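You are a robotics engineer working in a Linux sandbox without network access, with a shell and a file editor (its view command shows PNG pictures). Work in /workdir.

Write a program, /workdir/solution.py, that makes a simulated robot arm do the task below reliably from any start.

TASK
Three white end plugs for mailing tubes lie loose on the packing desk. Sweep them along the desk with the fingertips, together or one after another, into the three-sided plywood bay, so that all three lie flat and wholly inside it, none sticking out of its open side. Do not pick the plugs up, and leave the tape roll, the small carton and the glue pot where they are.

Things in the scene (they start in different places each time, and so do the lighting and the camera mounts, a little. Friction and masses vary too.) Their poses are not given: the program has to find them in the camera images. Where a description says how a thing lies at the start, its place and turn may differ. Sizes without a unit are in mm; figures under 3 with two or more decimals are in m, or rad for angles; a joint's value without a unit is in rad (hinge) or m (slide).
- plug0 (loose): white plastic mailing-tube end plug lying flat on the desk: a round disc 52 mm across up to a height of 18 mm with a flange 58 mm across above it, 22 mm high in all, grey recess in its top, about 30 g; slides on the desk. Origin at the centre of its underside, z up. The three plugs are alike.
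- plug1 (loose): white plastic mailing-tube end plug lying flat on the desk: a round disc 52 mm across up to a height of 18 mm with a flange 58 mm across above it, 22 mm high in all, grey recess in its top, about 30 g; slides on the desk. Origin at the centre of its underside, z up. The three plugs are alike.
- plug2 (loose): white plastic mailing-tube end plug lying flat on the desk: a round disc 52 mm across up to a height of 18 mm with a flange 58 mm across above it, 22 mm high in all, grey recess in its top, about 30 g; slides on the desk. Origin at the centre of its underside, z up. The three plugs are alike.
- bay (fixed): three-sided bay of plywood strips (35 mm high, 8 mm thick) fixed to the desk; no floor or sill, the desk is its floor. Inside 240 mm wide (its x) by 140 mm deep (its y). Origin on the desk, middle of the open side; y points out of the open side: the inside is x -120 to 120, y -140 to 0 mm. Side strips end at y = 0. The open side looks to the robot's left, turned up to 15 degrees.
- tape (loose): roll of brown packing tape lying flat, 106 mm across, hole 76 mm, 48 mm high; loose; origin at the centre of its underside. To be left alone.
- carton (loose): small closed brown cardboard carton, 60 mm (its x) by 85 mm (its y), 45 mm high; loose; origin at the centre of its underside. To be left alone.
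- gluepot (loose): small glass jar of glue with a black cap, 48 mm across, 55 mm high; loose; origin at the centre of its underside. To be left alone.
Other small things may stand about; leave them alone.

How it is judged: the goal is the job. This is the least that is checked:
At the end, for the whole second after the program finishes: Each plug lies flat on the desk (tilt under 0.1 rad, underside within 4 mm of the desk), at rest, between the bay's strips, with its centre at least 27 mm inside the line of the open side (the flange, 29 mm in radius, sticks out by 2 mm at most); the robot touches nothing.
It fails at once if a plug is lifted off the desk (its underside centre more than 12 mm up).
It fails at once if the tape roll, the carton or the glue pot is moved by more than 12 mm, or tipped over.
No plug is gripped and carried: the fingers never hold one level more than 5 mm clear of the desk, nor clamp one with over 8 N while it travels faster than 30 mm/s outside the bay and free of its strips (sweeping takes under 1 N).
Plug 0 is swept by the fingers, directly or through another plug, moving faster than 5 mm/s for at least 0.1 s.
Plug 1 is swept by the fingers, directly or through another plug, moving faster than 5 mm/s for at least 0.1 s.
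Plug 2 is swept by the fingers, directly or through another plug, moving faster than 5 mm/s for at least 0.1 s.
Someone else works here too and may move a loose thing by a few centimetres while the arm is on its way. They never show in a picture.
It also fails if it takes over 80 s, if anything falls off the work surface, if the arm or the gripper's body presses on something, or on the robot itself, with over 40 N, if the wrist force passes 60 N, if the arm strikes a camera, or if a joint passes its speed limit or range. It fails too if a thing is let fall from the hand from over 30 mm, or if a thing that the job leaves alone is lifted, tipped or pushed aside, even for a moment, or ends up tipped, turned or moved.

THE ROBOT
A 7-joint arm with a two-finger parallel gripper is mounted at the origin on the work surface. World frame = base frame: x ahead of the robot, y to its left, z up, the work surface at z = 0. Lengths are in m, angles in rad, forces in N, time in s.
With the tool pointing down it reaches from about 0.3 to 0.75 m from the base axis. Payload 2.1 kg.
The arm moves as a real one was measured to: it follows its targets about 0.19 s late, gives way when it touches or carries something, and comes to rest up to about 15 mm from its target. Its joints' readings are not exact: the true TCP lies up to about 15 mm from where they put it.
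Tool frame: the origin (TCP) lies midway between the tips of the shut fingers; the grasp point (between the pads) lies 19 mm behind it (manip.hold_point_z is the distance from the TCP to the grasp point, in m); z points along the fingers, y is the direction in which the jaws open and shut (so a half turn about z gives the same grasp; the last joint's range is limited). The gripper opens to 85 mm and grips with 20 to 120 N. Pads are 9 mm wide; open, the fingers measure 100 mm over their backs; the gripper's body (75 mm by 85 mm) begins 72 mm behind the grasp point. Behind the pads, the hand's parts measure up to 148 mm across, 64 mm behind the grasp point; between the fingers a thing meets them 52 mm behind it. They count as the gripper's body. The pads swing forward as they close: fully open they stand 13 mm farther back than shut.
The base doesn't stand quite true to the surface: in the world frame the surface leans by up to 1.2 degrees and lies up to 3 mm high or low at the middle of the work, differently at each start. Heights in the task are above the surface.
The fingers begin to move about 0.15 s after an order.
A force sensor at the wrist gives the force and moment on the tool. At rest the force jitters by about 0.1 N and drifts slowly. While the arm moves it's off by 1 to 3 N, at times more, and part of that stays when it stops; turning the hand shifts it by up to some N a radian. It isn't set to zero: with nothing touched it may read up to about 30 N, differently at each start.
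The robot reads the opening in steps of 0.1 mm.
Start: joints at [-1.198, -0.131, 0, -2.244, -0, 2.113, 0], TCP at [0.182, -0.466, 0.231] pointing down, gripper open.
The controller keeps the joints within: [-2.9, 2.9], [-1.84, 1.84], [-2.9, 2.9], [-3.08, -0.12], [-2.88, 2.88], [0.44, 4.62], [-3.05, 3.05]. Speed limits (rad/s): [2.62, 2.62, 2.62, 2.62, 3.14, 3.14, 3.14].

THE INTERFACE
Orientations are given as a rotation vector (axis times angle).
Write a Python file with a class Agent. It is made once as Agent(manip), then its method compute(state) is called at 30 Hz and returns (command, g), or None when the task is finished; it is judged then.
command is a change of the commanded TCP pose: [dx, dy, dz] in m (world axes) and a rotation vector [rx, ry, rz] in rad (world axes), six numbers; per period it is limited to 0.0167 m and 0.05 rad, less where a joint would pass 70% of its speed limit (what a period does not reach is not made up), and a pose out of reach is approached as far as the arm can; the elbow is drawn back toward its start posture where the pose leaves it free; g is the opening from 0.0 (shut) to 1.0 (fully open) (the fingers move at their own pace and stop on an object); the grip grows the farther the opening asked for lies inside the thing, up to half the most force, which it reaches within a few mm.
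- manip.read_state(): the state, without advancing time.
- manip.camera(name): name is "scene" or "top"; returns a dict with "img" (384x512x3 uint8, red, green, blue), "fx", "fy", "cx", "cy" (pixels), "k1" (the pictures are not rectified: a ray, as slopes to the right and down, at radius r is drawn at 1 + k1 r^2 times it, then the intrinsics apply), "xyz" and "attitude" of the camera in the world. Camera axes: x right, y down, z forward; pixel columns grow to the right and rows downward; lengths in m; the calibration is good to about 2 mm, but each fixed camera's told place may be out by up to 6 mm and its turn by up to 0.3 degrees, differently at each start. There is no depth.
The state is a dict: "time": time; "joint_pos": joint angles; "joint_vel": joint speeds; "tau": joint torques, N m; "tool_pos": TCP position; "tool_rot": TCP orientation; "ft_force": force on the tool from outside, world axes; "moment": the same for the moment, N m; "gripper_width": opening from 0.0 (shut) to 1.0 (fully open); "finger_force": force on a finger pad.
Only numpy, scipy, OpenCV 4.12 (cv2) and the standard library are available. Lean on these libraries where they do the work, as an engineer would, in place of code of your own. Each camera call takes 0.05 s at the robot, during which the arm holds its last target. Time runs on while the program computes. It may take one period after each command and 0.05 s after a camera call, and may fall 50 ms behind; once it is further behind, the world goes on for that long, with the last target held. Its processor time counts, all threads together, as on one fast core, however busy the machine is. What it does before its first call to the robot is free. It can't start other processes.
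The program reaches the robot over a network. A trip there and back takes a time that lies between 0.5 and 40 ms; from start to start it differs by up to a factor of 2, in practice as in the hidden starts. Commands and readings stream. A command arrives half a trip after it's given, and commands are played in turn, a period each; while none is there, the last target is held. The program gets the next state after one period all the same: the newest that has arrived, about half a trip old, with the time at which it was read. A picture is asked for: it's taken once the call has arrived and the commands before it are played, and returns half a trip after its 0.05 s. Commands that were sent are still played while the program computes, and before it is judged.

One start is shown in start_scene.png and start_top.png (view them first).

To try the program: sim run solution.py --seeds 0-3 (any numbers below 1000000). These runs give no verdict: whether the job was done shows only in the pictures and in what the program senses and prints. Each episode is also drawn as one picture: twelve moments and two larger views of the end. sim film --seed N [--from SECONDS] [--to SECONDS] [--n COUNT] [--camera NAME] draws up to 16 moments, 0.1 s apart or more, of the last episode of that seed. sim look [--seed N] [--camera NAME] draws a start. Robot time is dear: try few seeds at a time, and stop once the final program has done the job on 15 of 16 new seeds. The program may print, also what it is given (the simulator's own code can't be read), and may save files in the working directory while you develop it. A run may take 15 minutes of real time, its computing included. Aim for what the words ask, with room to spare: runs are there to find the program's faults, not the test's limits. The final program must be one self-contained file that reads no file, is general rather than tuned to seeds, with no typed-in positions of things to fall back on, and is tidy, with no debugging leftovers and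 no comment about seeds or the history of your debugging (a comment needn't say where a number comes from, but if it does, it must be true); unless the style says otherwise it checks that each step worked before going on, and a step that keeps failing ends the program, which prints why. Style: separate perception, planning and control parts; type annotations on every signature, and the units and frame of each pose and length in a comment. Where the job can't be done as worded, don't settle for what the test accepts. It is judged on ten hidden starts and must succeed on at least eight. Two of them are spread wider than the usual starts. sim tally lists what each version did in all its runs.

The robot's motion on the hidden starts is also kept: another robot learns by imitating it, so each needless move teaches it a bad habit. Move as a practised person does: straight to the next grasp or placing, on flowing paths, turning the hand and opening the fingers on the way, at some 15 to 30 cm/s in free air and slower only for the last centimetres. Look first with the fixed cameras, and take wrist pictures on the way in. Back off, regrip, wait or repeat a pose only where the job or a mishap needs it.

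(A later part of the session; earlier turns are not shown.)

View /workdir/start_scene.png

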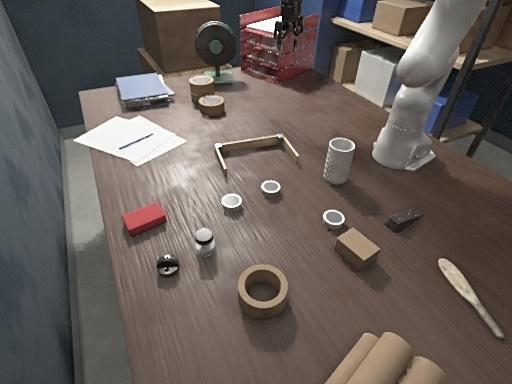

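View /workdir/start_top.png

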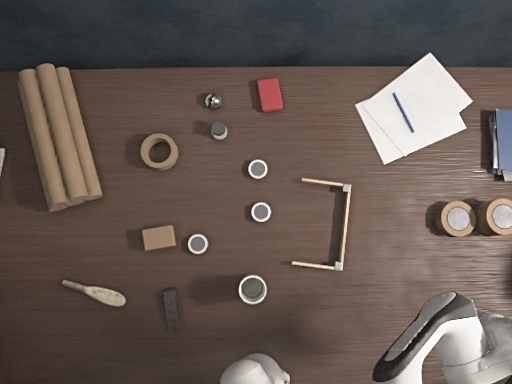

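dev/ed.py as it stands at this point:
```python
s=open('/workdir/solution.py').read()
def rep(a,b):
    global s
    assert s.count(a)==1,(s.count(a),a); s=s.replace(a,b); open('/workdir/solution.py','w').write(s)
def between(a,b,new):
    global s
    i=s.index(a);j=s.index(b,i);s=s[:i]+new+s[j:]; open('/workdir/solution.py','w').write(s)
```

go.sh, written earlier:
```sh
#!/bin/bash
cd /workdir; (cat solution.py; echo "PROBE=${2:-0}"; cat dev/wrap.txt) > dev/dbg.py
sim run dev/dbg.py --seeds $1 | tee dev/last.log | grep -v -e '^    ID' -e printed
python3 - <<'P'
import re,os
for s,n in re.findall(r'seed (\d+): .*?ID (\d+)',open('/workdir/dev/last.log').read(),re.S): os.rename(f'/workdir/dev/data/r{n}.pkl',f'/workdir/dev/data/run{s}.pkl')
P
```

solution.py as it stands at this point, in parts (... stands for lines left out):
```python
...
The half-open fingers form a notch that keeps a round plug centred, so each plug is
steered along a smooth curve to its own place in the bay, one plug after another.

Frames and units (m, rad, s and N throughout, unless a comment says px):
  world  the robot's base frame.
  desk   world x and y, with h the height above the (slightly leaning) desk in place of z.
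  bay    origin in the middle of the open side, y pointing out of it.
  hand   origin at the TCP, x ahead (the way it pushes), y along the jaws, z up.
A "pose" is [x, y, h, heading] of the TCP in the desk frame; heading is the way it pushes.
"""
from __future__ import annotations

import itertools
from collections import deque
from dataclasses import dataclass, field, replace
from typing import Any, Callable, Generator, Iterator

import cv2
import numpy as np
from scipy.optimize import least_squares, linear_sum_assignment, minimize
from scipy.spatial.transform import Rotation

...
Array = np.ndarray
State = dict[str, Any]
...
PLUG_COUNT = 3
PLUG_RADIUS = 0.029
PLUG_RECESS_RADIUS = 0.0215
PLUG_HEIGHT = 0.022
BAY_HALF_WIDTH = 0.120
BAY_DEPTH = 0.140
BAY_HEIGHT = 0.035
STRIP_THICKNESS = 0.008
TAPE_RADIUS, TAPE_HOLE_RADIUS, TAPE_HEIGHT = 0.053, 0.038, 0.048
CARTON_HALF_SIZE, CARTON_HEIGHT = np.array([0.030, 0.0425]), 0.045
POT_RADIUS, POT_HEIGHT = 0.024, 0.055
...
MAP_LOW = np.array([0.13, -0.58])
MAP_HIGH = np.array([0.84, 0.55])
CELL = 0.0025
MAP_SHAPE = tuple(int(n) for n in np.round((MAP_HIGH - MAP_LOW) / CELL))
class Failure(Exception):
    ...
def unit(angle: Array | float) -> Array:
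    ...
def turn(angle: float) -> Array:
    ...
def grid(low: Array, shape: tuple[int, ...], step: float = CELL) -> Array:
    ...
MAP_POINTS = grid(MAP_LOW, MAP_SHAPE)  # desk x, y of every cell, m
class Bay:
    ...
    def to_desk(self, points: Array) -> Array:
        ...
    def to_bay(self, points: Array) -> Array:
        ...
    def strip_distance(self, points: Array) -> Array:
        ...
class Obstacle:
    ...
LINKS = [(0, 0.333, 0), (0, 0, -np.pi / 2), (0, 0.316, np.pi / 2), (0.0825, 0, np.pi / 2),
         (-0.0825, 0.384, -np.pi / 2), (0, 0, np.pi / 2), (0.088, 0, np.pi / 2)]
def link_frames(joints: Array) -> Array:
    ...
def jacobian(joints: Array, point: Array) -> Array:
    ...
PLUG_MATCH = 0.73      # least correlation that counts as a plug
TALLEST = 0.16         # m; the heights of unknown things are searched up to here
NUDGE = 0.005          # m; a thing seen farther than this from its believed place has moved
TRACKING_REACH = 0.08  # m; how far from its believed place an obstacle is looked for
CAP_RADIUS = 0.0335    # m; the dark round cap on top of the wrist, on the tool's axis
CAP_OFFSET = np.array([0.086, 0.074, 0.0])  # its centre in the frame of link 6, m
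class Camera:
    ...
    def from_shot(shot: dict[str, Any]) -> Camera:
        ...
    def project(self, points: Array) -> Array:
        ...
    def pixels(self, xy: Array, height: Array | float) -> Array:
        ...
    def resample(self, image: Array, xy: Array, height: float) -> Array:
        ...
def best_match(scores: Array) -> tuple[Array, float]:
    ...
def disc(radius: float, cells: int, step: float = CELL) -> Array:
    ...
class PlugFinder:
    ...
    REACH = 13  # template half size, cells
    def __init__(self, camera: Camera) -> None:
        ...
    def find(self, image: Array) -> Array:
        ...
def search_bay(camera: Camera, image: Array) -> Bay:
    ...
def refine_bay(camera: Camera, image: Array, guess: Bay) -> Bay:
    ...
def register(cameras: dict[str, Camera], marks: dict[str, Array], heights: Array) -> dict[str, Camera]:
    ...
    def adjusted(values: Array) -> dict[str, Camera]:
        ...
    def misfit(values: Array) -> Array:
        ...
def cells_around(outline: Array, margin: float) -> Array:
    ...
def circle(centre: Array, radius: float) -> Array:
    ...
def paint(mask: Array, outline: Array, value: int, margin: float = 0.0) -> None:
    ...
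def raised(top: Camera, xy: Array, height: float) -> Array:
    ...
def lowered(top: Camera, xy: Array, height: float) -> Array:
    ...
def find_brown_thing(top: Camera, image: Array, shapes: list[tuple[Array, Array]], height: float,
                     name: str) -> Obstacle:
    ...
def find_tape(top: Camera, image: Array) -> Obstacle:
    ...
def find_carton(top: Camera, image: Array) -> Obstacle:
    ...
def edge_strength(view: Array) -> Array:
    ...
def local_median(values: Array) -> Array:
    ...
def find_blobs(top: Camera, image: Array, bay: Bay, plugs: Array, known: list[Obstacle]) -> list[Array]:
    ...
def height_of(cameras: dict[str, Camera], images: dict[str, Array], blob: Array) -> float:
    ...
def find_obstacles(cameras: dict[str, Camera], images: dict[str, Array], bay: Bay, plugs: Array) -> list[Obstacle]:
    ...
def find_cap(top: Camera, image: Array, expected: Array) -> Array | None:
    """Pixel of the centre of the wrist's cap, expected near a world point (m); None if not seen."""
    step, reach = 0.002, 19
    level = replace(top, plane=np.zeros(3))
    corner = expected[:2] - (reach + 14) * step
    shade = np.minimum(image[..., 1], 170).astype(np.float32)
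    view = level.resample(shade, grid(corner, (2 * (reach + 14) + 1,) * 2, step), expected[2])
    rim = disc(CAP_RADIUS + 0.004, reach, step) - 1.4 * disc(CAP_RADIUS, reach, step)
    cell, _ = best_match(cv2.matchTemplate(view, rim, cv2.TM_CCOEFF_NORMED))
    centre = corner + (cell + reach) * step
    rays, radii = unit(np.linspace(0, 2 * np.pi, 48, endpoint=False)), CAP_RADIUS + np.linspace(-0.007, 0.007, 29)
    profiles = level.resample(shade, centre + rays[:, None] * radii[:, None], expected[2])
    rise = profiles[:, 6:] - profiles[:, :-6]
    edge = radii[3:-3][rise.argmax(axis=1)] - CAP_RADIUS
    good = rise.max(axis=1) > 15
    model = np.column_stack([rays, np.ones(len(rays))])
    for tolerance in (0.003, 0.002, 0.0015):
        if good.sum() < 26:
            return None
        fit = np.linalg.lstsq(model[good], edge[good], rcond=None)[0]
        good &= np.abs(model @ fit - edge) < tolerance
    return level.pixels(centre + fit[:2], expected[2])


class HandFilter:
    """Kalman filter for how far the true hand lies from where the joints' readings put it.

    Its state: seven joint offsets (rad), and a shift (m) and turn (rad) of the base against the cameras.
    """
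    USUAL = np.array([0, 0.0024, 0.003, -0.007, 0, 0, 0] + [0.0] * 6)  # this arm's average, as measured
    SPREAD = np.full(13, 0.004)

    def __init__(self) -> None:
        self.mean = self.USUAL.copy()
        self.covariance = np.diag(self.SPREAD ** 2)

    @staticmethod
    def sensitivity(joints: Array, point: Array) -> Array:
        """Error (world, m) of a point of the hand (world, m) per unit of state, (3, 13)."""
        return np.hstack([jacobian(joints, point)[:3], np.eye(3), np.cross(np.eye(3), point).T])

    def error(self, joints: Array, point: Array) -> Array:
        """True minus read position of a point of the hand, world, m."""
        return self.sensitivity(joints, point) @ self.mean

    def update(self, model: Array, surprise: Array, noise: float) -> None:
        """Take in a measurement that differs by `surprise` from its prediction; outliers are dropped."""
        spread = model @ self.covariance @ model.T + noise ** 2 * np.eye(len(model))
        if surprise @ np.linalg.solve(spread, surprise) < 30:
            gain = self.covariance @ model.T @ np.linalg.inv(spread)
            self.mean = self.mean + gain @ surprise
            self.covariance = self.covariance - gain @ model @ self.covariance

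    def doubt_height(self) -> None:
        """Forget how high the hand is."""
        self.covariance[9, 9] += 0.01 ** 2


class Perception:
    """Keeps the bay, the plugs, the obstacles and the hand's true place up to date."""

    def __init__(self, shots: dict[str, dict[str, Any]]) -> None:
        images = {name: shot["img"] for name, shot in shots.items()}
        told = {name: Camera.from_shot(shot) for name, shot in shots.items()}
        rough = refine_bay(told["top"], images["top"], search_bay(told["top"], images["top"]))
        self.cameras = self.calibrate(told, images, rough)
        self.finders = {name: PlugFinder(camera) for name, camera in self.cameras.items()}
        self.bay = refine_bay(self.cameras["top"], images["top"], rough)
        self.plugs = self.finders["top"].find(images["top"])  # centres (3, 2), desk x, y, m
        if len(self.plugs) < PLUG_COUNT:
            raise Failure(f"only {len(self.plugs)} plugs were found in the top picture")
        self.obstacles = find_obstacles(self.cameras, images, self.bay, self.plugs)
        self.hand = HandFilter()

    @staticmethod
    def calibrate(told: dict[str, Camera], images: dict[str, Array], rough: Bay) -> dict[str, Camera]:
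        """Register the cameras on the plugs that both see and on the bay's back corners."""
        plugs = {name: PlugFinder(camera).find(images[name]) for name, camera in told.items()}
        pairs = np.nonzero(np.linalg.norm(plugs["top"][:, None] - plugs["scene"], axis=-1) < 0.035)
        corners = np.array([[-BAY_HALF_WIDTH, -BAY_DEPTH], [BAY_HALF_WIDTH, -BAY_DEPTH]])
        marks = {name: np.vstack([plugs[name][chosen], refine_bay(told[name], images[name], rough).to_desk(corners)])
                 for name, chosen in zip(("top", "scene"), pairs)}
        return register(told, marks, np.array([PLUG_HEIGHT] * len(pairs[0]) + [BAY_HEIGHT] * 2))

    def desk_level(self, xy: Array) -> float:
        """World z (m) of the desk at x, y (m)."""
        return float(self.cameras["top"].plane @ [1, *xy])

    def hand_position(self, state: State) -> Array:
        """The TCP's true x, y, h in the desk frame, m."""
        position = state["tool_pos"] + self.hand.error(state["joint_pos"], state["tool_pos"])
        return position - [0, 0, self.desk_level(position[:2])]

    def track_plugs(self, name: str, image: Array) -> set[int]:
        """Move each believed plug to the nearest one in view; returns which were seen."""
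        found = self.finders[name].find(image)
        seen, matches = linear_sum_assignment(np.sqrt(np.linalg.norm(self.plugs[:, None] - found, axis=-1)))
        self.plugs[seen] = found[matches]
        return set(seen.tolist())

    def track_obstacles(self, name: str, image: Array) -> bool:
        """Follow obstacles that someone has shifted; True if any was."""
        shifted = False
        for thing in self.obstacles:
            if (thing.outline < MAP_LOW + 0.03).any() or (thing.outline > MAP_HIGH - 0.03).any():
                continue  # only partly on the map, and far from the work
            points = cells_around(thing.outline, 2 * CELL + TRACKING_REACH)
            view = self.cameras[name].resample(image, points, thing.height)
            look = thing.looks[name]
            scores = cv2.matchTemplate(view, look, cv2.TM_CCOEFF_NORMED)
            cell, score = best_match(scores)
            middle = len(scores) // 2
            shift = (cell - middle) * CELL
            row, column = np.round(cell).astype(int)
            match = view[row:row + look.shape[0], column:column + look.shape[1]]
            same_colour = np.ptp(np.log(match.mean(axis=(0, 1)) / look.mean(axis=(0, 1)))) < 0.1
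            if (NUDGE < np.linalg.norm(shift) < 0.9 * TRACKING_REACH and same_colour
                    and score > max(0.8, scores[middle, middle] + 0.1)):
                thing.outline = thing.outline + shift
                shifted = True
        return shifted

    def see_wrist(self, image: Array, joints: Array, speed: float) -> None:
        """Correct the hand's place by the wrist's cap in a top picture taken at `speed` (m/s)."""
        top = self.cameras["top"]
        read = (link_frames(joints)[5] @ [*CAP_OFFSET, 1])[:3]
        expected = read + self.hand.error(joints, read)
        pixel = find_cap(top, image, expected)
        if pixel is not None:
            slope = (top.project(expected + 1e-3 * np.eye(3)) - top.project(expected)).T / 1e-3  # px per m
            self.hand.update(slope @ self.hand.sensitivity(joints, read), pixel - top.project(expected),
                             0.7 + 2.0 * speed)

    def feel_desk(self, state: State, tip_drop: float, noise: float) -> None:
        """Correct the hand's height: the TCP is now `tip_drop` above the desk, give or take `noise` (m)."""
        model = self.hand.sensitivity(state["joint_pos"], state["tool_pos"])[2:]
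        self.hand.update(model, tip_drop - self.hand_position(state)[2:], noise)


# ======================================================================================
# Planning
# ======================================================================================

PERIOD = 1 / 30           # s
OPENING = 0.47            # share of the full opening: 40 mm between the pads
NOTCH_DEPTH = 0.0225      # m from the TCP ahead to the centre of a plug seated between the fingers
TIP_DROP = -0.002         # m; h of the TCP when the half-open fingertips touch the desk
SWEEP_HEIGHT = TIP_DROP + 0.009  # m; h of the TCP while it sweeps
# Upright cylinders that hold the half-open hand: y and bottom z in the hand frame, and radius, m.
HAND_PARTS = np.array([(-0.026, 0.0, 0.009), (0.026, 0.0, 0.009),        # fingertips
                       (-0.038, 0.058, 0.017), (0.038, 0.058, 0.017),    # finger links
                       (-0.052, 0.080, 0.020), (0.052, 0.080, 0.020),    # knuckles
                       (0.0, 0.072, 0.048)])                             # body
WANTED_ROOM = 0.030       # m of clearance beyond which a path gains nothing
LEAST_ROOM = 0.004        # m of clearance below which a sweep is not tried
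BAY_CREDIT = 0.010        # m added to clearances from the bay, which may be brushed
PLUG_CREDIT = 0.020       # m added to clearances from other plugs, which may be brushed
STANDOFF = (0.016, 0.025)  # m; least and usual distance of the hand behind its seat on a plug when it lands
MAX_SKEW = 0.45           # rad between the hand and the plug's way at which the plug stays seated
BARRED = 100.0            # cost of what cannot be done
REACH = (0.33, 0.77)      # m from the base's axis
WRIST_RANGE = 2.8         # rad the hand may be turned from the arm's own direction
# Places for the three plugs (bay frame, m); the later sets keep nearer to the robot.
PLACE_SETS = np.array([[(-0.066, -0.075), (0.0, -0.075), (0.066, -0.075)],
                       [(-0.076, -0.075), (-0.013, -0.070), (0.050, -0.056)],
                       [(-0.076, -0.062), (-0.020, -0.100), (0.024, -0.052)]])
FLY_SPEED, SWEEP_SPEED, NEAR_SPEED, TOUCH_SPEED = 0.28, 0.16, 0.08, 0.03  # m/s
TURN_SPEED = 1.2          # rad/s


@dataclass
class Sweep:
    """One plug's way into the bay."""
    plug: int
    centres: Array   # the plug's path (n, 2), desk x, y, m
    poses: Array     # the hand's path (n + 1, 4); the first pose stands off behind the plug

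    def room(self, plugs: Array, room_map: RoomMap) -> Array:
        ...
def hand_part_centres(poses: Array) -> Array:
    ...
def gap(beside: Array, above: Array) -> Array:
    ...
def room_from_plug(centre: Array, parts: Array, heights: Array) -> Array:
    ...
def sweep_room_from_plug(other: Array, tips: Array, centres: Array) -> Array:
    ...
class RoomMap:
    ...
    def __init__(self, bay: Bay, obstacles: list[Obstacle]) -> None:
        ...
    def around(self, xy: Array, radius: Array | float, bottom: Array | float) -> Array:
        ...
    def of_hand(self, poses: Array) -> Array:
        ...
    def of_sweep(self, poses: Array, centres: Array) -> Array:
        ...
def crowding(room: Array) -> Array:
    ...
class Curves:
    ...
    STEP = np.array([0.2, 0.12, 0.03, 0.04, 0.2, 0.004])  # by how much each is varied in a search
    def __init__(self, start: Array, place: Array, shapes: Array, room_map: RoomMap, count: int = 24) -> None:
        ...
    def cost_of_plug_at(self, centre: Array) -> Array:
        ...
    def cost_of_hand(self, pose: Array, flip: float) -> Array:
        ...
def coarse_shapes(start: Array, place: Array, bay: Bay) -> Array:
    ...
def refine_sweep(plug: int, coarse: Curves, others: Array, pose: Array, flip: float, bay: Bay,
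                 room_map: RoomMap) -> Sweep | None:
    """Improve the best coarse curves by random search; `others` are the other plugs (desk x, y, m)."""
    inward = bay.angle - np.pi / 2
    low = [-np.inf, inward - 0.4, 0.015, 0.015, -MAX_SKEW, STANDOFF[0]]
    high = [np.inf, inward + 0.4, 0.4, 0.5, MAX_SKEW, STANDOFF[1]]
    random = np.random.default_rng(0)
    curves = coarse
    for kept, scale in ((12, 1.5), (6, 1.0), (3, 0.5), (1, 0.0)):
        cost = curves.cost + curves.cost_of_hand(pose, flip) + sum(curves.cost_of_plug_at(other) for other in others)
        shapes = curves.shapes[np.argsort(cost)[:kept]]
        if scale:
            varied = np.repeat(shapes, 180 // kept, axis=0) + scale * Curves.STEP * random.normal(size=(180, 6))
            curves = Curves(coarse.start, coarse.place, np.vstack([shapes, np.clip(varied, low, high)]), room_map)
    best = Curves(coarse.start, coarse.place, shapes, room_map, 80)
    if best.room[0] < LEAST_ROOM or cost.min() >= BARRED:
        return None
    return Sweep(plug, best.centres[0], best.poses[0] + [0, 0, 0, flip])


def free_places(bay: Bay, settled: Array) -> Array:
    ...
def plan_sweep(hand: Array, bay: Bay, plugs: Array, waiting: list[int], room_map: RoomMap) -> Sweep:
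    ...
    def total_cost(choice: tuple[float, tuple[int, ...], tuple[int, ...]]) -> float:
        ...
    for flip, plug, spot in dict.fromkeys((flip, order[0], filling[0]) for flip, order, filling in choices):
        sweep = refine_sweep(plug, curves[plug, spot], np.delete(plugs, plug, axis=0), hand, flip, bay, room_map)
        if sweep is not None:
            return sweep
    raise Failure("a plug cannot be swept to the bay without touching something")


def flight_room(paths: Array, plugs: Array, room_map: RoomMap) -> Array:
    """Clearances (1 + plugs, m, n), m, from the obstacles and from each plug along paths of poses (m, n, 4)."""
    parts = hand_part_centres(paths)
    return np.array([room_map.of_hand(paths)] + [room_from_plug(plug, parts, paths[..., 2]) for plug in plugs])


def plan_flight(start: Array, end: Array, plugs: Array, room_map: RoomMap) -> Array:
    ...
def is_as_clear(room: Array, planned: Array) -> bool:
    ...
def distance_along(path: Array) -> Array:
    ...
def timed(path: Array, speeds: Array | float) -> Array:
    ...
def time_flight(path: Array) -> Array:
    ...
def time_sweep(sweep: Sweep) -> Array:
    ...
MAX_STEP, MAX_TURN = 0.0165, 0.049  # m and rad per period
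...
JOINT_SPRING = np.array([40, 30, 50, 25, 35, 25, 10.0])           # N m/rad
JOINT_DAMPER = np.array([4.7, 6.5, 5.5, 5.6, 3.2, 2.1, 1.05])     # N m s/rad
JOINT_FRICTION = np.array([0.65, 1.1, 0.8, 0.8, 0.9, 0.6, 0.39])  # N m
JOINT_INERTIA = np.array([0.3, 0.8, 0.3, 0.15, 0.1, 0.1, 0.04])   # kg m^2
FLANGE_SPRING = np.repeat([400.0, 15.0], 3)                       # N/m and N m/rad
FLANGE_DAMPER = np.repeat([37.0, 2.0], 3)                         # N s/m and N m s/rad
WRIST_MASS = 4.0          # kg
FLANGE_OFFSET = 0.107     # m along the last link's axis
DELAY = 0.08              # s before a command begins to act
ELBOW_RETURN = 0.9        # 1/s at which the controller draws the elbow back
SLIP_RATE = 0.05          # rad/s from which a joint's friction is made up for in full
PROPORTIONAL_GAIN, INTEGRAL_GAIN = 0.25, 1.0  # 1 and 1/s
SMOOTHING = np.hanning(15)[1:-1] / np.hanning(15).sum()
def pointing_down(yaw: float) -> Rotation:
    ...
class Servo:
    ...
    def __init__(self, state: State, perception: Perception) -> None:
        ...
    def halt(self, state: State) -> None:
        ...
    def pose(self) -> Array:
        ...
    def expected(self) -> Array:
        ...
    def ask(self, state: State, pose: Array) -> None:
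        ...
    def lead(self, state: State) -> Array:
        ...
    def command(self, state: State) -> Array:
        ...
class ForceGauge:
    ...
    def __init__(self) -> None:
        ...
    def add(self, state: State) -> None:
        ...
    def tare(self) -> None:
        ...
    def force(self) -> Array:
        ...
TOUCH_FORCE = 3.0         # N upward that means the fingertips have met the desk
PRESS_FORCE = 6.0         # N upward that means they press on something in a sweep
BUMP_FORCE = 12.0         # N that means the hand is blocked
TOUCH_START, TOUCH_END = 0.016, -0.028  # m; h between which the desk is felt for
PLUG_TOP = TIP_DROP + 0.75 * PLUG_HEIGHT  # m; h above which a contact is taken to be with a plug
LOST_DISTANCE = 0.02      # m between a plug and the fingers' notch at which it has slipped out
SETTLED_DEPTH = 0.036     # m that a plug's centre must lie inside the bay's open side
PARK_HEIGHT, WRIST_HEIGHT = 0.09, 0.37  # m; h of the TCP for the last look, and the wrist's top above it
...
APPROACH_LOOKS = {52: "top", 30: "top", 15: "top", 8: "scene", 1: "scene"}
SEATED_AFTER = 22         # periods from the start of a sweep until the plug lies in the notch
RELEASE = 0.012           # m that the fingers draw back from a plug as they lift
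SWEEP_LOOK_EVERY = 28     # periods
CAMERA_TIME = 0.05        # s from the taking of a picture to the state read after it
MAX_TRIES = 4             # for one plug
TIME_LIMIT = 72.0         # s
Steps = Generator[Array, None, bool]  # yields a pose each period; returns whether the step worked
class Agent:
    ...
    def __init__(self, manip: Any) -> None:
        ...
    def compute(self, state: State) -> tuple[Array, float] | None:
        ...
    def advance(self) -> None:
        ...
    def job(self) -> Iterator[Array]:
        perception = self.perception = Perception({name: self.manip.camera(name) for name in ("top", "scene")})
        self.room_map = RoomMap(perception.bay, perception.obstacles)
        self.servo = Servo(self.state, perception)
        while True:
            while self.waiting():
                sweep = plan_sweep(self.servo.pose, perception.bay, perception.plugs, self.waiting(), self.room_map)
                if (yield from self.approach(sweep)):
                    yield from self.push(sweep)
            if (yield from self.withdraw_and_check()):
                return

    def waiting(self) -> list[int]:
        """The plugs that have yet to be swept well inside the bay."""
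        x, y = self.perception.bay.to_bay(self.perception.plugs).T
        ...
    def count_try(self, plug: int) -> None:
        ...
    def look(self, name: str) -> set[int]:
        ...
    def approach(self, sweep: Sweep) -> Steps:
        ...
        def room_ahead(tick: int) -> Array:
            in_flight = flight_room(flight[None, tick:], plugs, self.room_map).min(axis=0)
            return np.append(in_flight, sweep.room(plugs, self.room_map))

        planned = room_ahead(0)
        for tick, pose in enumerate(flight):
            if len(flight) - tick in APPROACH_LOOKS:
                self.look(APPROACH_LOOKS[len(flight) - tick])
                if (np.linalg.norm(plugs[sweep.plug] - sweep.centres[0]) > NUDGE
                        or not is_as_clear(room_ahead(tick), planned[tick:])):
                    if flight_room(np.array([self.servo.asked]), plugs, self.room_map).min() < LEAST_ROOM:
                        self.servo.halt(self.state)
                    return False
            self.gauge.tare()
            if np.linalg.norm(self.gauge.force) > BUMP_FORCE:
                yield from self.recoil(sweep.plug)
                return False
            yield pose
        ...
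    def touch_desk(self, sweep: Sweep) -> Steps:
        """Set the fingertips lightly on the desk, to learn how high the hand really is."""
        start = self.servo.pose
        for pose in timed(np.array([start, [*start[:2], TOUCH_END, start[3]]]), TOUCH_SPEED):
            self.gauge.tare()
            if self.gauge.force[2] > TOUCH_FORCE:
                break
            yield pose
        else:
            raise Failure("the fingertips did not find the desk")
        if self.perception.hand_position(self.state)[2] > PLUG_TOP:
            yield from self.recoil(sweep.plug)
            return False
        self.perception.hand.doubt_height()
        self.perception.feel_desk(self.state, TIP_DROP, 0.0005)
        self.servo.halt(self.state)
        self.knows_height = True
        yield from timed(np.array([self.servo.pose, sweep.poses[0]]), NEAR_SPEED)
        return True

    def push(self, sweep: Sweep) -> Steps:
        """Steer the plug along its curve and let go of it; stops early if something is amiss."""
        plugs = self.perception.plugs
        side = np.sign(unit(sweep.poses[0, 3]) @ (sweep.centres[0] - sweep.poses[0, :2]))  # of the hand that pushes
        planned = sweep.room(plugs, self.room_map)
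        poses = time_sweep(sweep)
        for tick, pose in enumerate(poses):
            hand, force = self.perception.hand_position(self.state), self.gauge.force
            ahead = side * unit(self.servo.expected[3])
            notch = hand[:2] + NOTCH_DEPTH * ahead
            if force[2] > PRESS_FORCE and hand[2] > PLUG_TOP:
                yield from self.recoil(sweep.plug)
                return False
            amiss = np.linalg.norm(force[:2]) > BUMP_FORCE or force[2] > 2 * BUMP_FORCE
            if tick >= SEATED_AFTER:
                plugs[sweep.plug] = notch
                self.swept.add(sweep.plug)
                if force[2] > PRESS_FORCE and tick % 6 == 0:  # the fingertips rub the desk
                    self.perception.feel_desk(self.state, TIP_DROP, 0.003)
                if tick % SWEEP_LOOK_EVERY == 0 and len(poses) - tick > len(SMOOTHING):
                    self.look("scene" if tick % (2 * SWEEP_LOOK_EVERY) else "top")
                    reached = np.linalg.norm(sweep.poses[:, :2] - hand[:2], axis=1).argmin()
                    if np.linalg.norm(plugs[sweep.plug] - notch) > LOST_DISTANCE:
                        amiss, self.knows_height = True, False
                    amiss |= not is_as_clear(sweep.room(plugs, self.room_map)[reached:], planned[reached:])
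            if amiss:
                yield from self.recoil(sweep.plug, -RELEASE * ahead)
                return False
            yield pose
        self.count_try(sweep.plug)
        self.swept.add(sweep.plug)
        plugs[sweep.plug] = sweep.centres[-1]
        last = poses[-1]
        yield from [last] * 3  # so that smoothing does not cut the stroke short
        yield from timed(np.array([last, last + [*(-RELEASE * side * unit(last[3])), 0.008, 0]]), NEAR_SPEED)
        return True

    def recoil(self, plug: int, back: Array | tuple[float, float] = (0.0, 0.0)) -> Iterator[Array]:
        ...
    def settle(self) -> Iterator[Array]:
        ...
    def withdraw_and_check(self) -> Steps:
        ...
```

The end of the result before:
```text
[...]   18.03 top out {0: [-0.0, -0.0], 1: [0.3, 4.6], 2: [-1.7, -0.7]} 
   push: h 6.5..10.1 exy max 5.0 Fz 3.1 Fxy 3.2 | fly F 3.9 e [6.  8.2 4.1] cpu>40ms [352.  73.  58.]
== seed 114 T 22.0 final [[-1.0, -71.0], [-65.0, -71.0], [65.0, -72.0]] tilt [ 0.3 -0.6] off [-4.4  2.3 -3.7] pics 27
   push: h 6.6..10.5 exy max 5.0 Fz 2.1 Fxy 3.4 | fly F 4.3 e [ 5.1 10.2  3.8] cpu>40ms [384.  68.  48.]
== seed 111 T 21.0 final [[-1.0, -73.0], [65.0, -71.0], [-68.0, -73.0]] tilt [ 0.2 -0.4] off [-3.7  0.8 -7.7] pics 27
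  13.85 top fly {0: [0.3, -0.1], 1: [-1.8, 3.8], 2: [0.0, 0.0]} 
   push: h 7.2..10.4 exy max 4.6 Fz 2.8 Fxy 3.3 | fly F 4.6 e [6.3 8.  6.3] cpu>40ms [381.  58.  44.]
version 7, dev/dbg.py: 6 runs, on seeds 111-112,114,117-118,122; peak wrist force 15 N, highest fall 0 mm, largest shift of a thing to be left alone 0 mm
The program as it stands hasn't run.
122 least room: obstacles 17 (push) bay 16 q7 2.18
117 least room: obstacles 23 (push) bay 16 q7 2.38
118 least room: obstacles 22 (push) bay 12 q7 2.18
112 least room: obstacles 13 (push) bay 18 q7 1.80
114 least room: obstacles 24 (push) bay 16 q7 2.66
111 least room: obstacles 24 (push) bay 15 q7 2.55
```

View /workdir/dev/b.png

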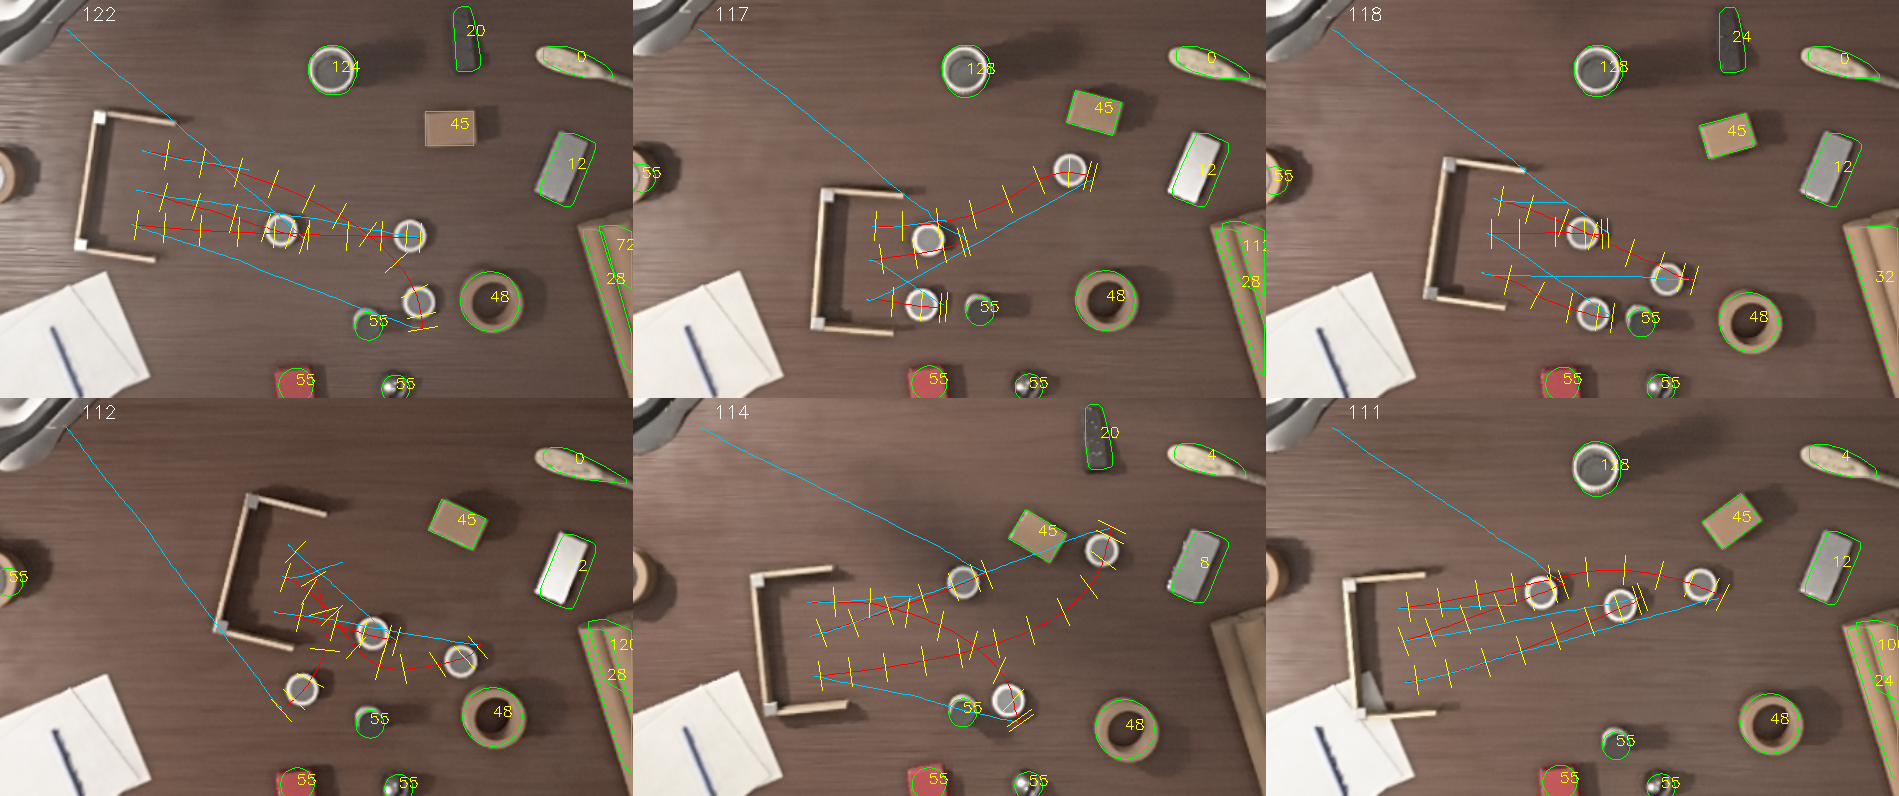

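```bash
cd /workdir/dev; python3 - <<'E'
from ed import *
rep("import Any, Callable, Generator","import Any, Generator")
rep('''stands off behind the plug
''','''stands off behind the plug
    flip: float      # 0 or pi, rad: the hand's yaw less the way it faces the plug
''')
rep("best.poses[0] + [0, 0, 0, flip])","best.poses[0] + [0, 0, 0, flip], flip)")
rep("def flight_room(",'''def adapt_sweep(old: Sweep, hand: Array, bay: Bay, plugs: Array, room_map: RoomMap) -> Sweep | None:
    """A new curve for the same plug and place after something has moved, if there is a roomy one."""
    start, place = plugs[old.plug], old.centres[-1]
    coarse = Curves(start, place, coarse_shapes(start, place, bay), room_map)
    sweep = refine_sweep(old.plug, coarse, np.delete(plugs, old.plug, axis=0), hand, old.flip, bay, room_map)
    return sweep if sweep is not None and sweep.room(plugs, room_map).min() > 0.6 * WANTED_ROOM else None


def flight_room(''')
between("        while True:\n            while self.waiting","            if (yield from self.withdraw",'''        while True:
            sweep = None
            while waiting := self.waiting():
                if sweep is not None and sweep.plug in waiting:
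                    sweep = adapt_sweep(sweep, self.servo.pose, perception.bay, perception.plugs, self.room_map)
                if sweep is None or sweep.plug not in waiting:
                    sweep = plan_sweep(self.servo.pose, perception.bay, perception.plugs, waiting, self.room_map)
                if (yield from self.approach(sweep)):
                    yield from self.push(sweep)
                    sweep = None
''')
between("        side = np.sign(unit(sweep","        planned = sweep.room","")
rep("ahead = side * unit(self.servo.expected[3])","ahead = unit(self.servo.expected[3] - sweep.flip)")
rep("(-RELEASE * side * unit(last[3]))","(-RELEASE * unit(last[3] - sweep.flip))")
rep("    def push(self, sweep: Sweep) -> Steps:","    def push(self, sweep: Sweep) -> Iterator[Array]:")
rep('''                yield from self.recoil(sweep.plug)
                return False
            amiss''','''                yield from self.recoil(sweep.plug)
                return
            amiss''')
rep('''-RELEASE * ahead)
                return False''','''-RELEASE * ahead)
                return''')
rep('''0.008, 0]]), NEAR_SPEED)
        return True
''','''0.008, 0]]), NEAR_SPEED)
''')
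rep("A \"pose\" is [x, y, h, heading] of the TCP in the desk frame; heading is the way it pushes.","A \"pose\" is [x, y, h, yaw] of the TCP in the desk frame, with the fingers pointing down.")
rep("  hand   origin at the TCP, x ahead (the way it pushes), y along the jaws, z up.","  hand   origin at the TCP, x at the pose's yaw, y along the jaws, z up; it pushes along x or -x.")
E
cp wrap.txt wrap0.txt; sed -i "s/s.note('push done',r)/s.note('push done',True)/" wrap.txt wrap0.txt
cat >> wrap.txt <<'E'
_A2=Agent
class Agent(_A2):
    n=0
    def approach(s,w):
        s.n+=1
        if s.n==1: w.poses[:,0]+=.033   # miss the plug sideways
        if s.n==3: w.poses[0,:2]=w.centres[0]  # land on the plug
        return (yield from super().approach(w))
    def push(s,w):
        if s.n==5: w.poses[:,2]+=.02   # pass over the plug
        yield from super().push(w)
E
./go.sh 4; cp wrap0.txt wrap.txt; python3 rep.py -v 4 | cut -c1-130
```

```text
seed 4: ran (32.56 s, 0.69 s of it while the program computed)
  peaks (forces smoothed over 0.04 s; joint_speed as a share of its limit): {'wrist_N': 17.5, 'joint_speed': 0.34}
    Done: all three plugs were seen inside the bay.
seed 4 drawn, picture: /workdir/pics/film_36_4.png
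1 run
== seed 4 T 31.2 final [[-2.0, -71.0], [-68.0, -72.0], [64.0, -71.0]] tilt [-0.5 -0.2] off [-6.   3.7 -7.2] pics 42
  0.00 approach 1 0.0075
  1.51 top fly {0: [0.0, -0.0], 1: [-0.0, 0.0], 2: [-0.0, -0.0]} 
  2.26 top fly {0: [-0.0, -0.0], 1: [-0.0, 0.0], 2: [-0.0, -0.0]} 
  2.77 top fly {0: [0.0, 0.0], 2: [0.0, -0.0]} 
  3.02 scene fly {0: [-0.4, -0.0], 1: [-0.9, -0.4], 2: [0.1, 0.9]} 
  3.27 scene fly {0: [0.1, -0.0], 1: [0.1, 0.4], 2: [0.0, 0.1]} 
  4.14 approach done True
  4.14 push [514.2  40.    7.  -68. ] [ 601. -259.    7.  -79.]
  5.13 scene push {0: [0.0, 0.2], 2: [0.0, 0.0]} 
  6.08 top push {0: [0.0, 0.1], 2: [-0.1, -0.7]} 
  6.88 push done True
  6.88 approach 0 0.028
  7.20 top fly {0: [0.1, -0.2], 2: [0.0, 0.1]} 
  7.95 top fly {0: [-0.0, 0.1], 2: [-0.2, -0.1]} 
  8.47 top fly {1: [-56.1, 135.9], 2: [0.2, -0.2]} 
  8.47 approach done False
  8.47 approach 0 0.0263
  8.67 scene fly {0: [-0.2, -0.1], 1: [-0.7, -0.6], 2: [-0.1, 0.8]} 
  8.92 scene fly {0: [-0.0, 0.1], 1: [-0.0, 0.0], 2: [-0.1, 0.0]} 
  10.20 scene touch {0: [1.6, 0.2], 1: [-0.0, 0.0], 2: [0.1, -0.0]} 
  10.25 top touch {1: [0.8, 0.6], 2: [-0.1, -1.0]} 
  10.25 approach done False
  10.25 approach 0 0.0246
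  10.47 top fly {1: [-0.0, -0.0], 2: [0.0, 0.0]} 
  10.72 scene fly {0: [-0.0, -0.0], 1: [-0.8, -0.6], 2: [0.1, 1.0]} 
  10.97 scene fly {1: [0.0, 0.0], 2: [0.1, -0.0]} 
  12.01 approach done True
  12.01 push [530.6 175.6   7.  -79.6] [ 520.5 -248.9    7.  -124.9]
  12.99 scene push {1: [-0.0, -0.0], 2: [0.0, 0.1]} 
  13.94 top push {1: [0.7, 0.6], 2: [-0.2, -0.8]} 
  14.89 scene push {1: [-0.8, -0.5], 2: [0.1, 0.8]} 
  15.79 push done True
  15.79 approach 1 0.0271
  16.32 top fly {2: [0.3, -0.6]} 
  16.57 scene fly {1: [0.1, 0.1], 2: [-0.1, 0.6]} 
  16.82 scene fly {1: [-0.3, 0.4], 2: [-0.0, -0.0]} 
  16.82 approach done True
  16.82 push [ 543.3 -107.2   27.  -126. ] [ 448.3 -231.9   27.  -103.4]
  17.80 scene push {1: [17.3, 23.1], 2: [0.0, -0.0]} 
  18.75 scene push {0: [-1.5, 4.8], 1: [-0.4, -0.4], 2: [0.0, -0.0]} 
  18.81 top push {2: [0.1, -0.6]} 
  18.81 push done True
  18.81 approach 1 0.0248
  19.04 top fly {2: [0.0, 0.0]} 
  19.29 scene fly {0: [-0.2, -0.0], 1: [0.0, -0.0], 2: [-0.1, 0.6]} 
  19.54 scene fly {1: [0.2, 0.3], 2: [-0.1, 0.0]} 
  20.57 approach done True
  20.57 push [ 546.9 -110.     7.  -131.5] [ 447.  -231.6    7.   -99.9]
  21.56 scene push {2: [-0.0, -0.0]} 
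  22.32 push done True
  22.32 approach 2 0.0281
  23.25 top fly {0: [0.5, -0.2], 1: [-1.1, 3.3], 2: [-0.0, -0.9]} 
  24.00 top fly {0: [0.0, 0.0], 1: [0.0, 0.4], 2: [0.1, 0.1]} 
  24.52 top fly {0: [0.0, -0.0], 1: [0.0, 0.0]} 
  24.77 scene fly {0: [-0.4, -0.0], 1: [-1.0, -0.5], 2: [-0.1, 0.9]} 
  25.02 scene fly {0: [-0.0, 0.0], 1: [0.0, -0.0]} 
  25.02 approach done True
  25.02 push [557.2 346.9   7.  -88.4] [ 576.7 -259.     7.  -101.4]
  26.01 scene push {0: [0.0, -0.0], 1: [0.0, 0.0]} 
  26.96 top push {0: [0.4, 0.1], 1: [1.0, 0.5]} 
  27.91 scene push {} 
  28.86 top push {0: [0.0, -0.1], 1: [0.0, -0.0]} 
  29.62 push done True
  31.18 top out {0: [-0.0, 0.1], 1: [-0.0, 0.0], 2: [-1.3, 4.6]} 
   push: h 6.5..98.0 exy max 12.1 Fz 3.7 Fxy 2.9 | fly F 4.0 e [ 5.  24.7  4.8] cpu>40ms [378.  59.  82. 102.  64. 117.]
```

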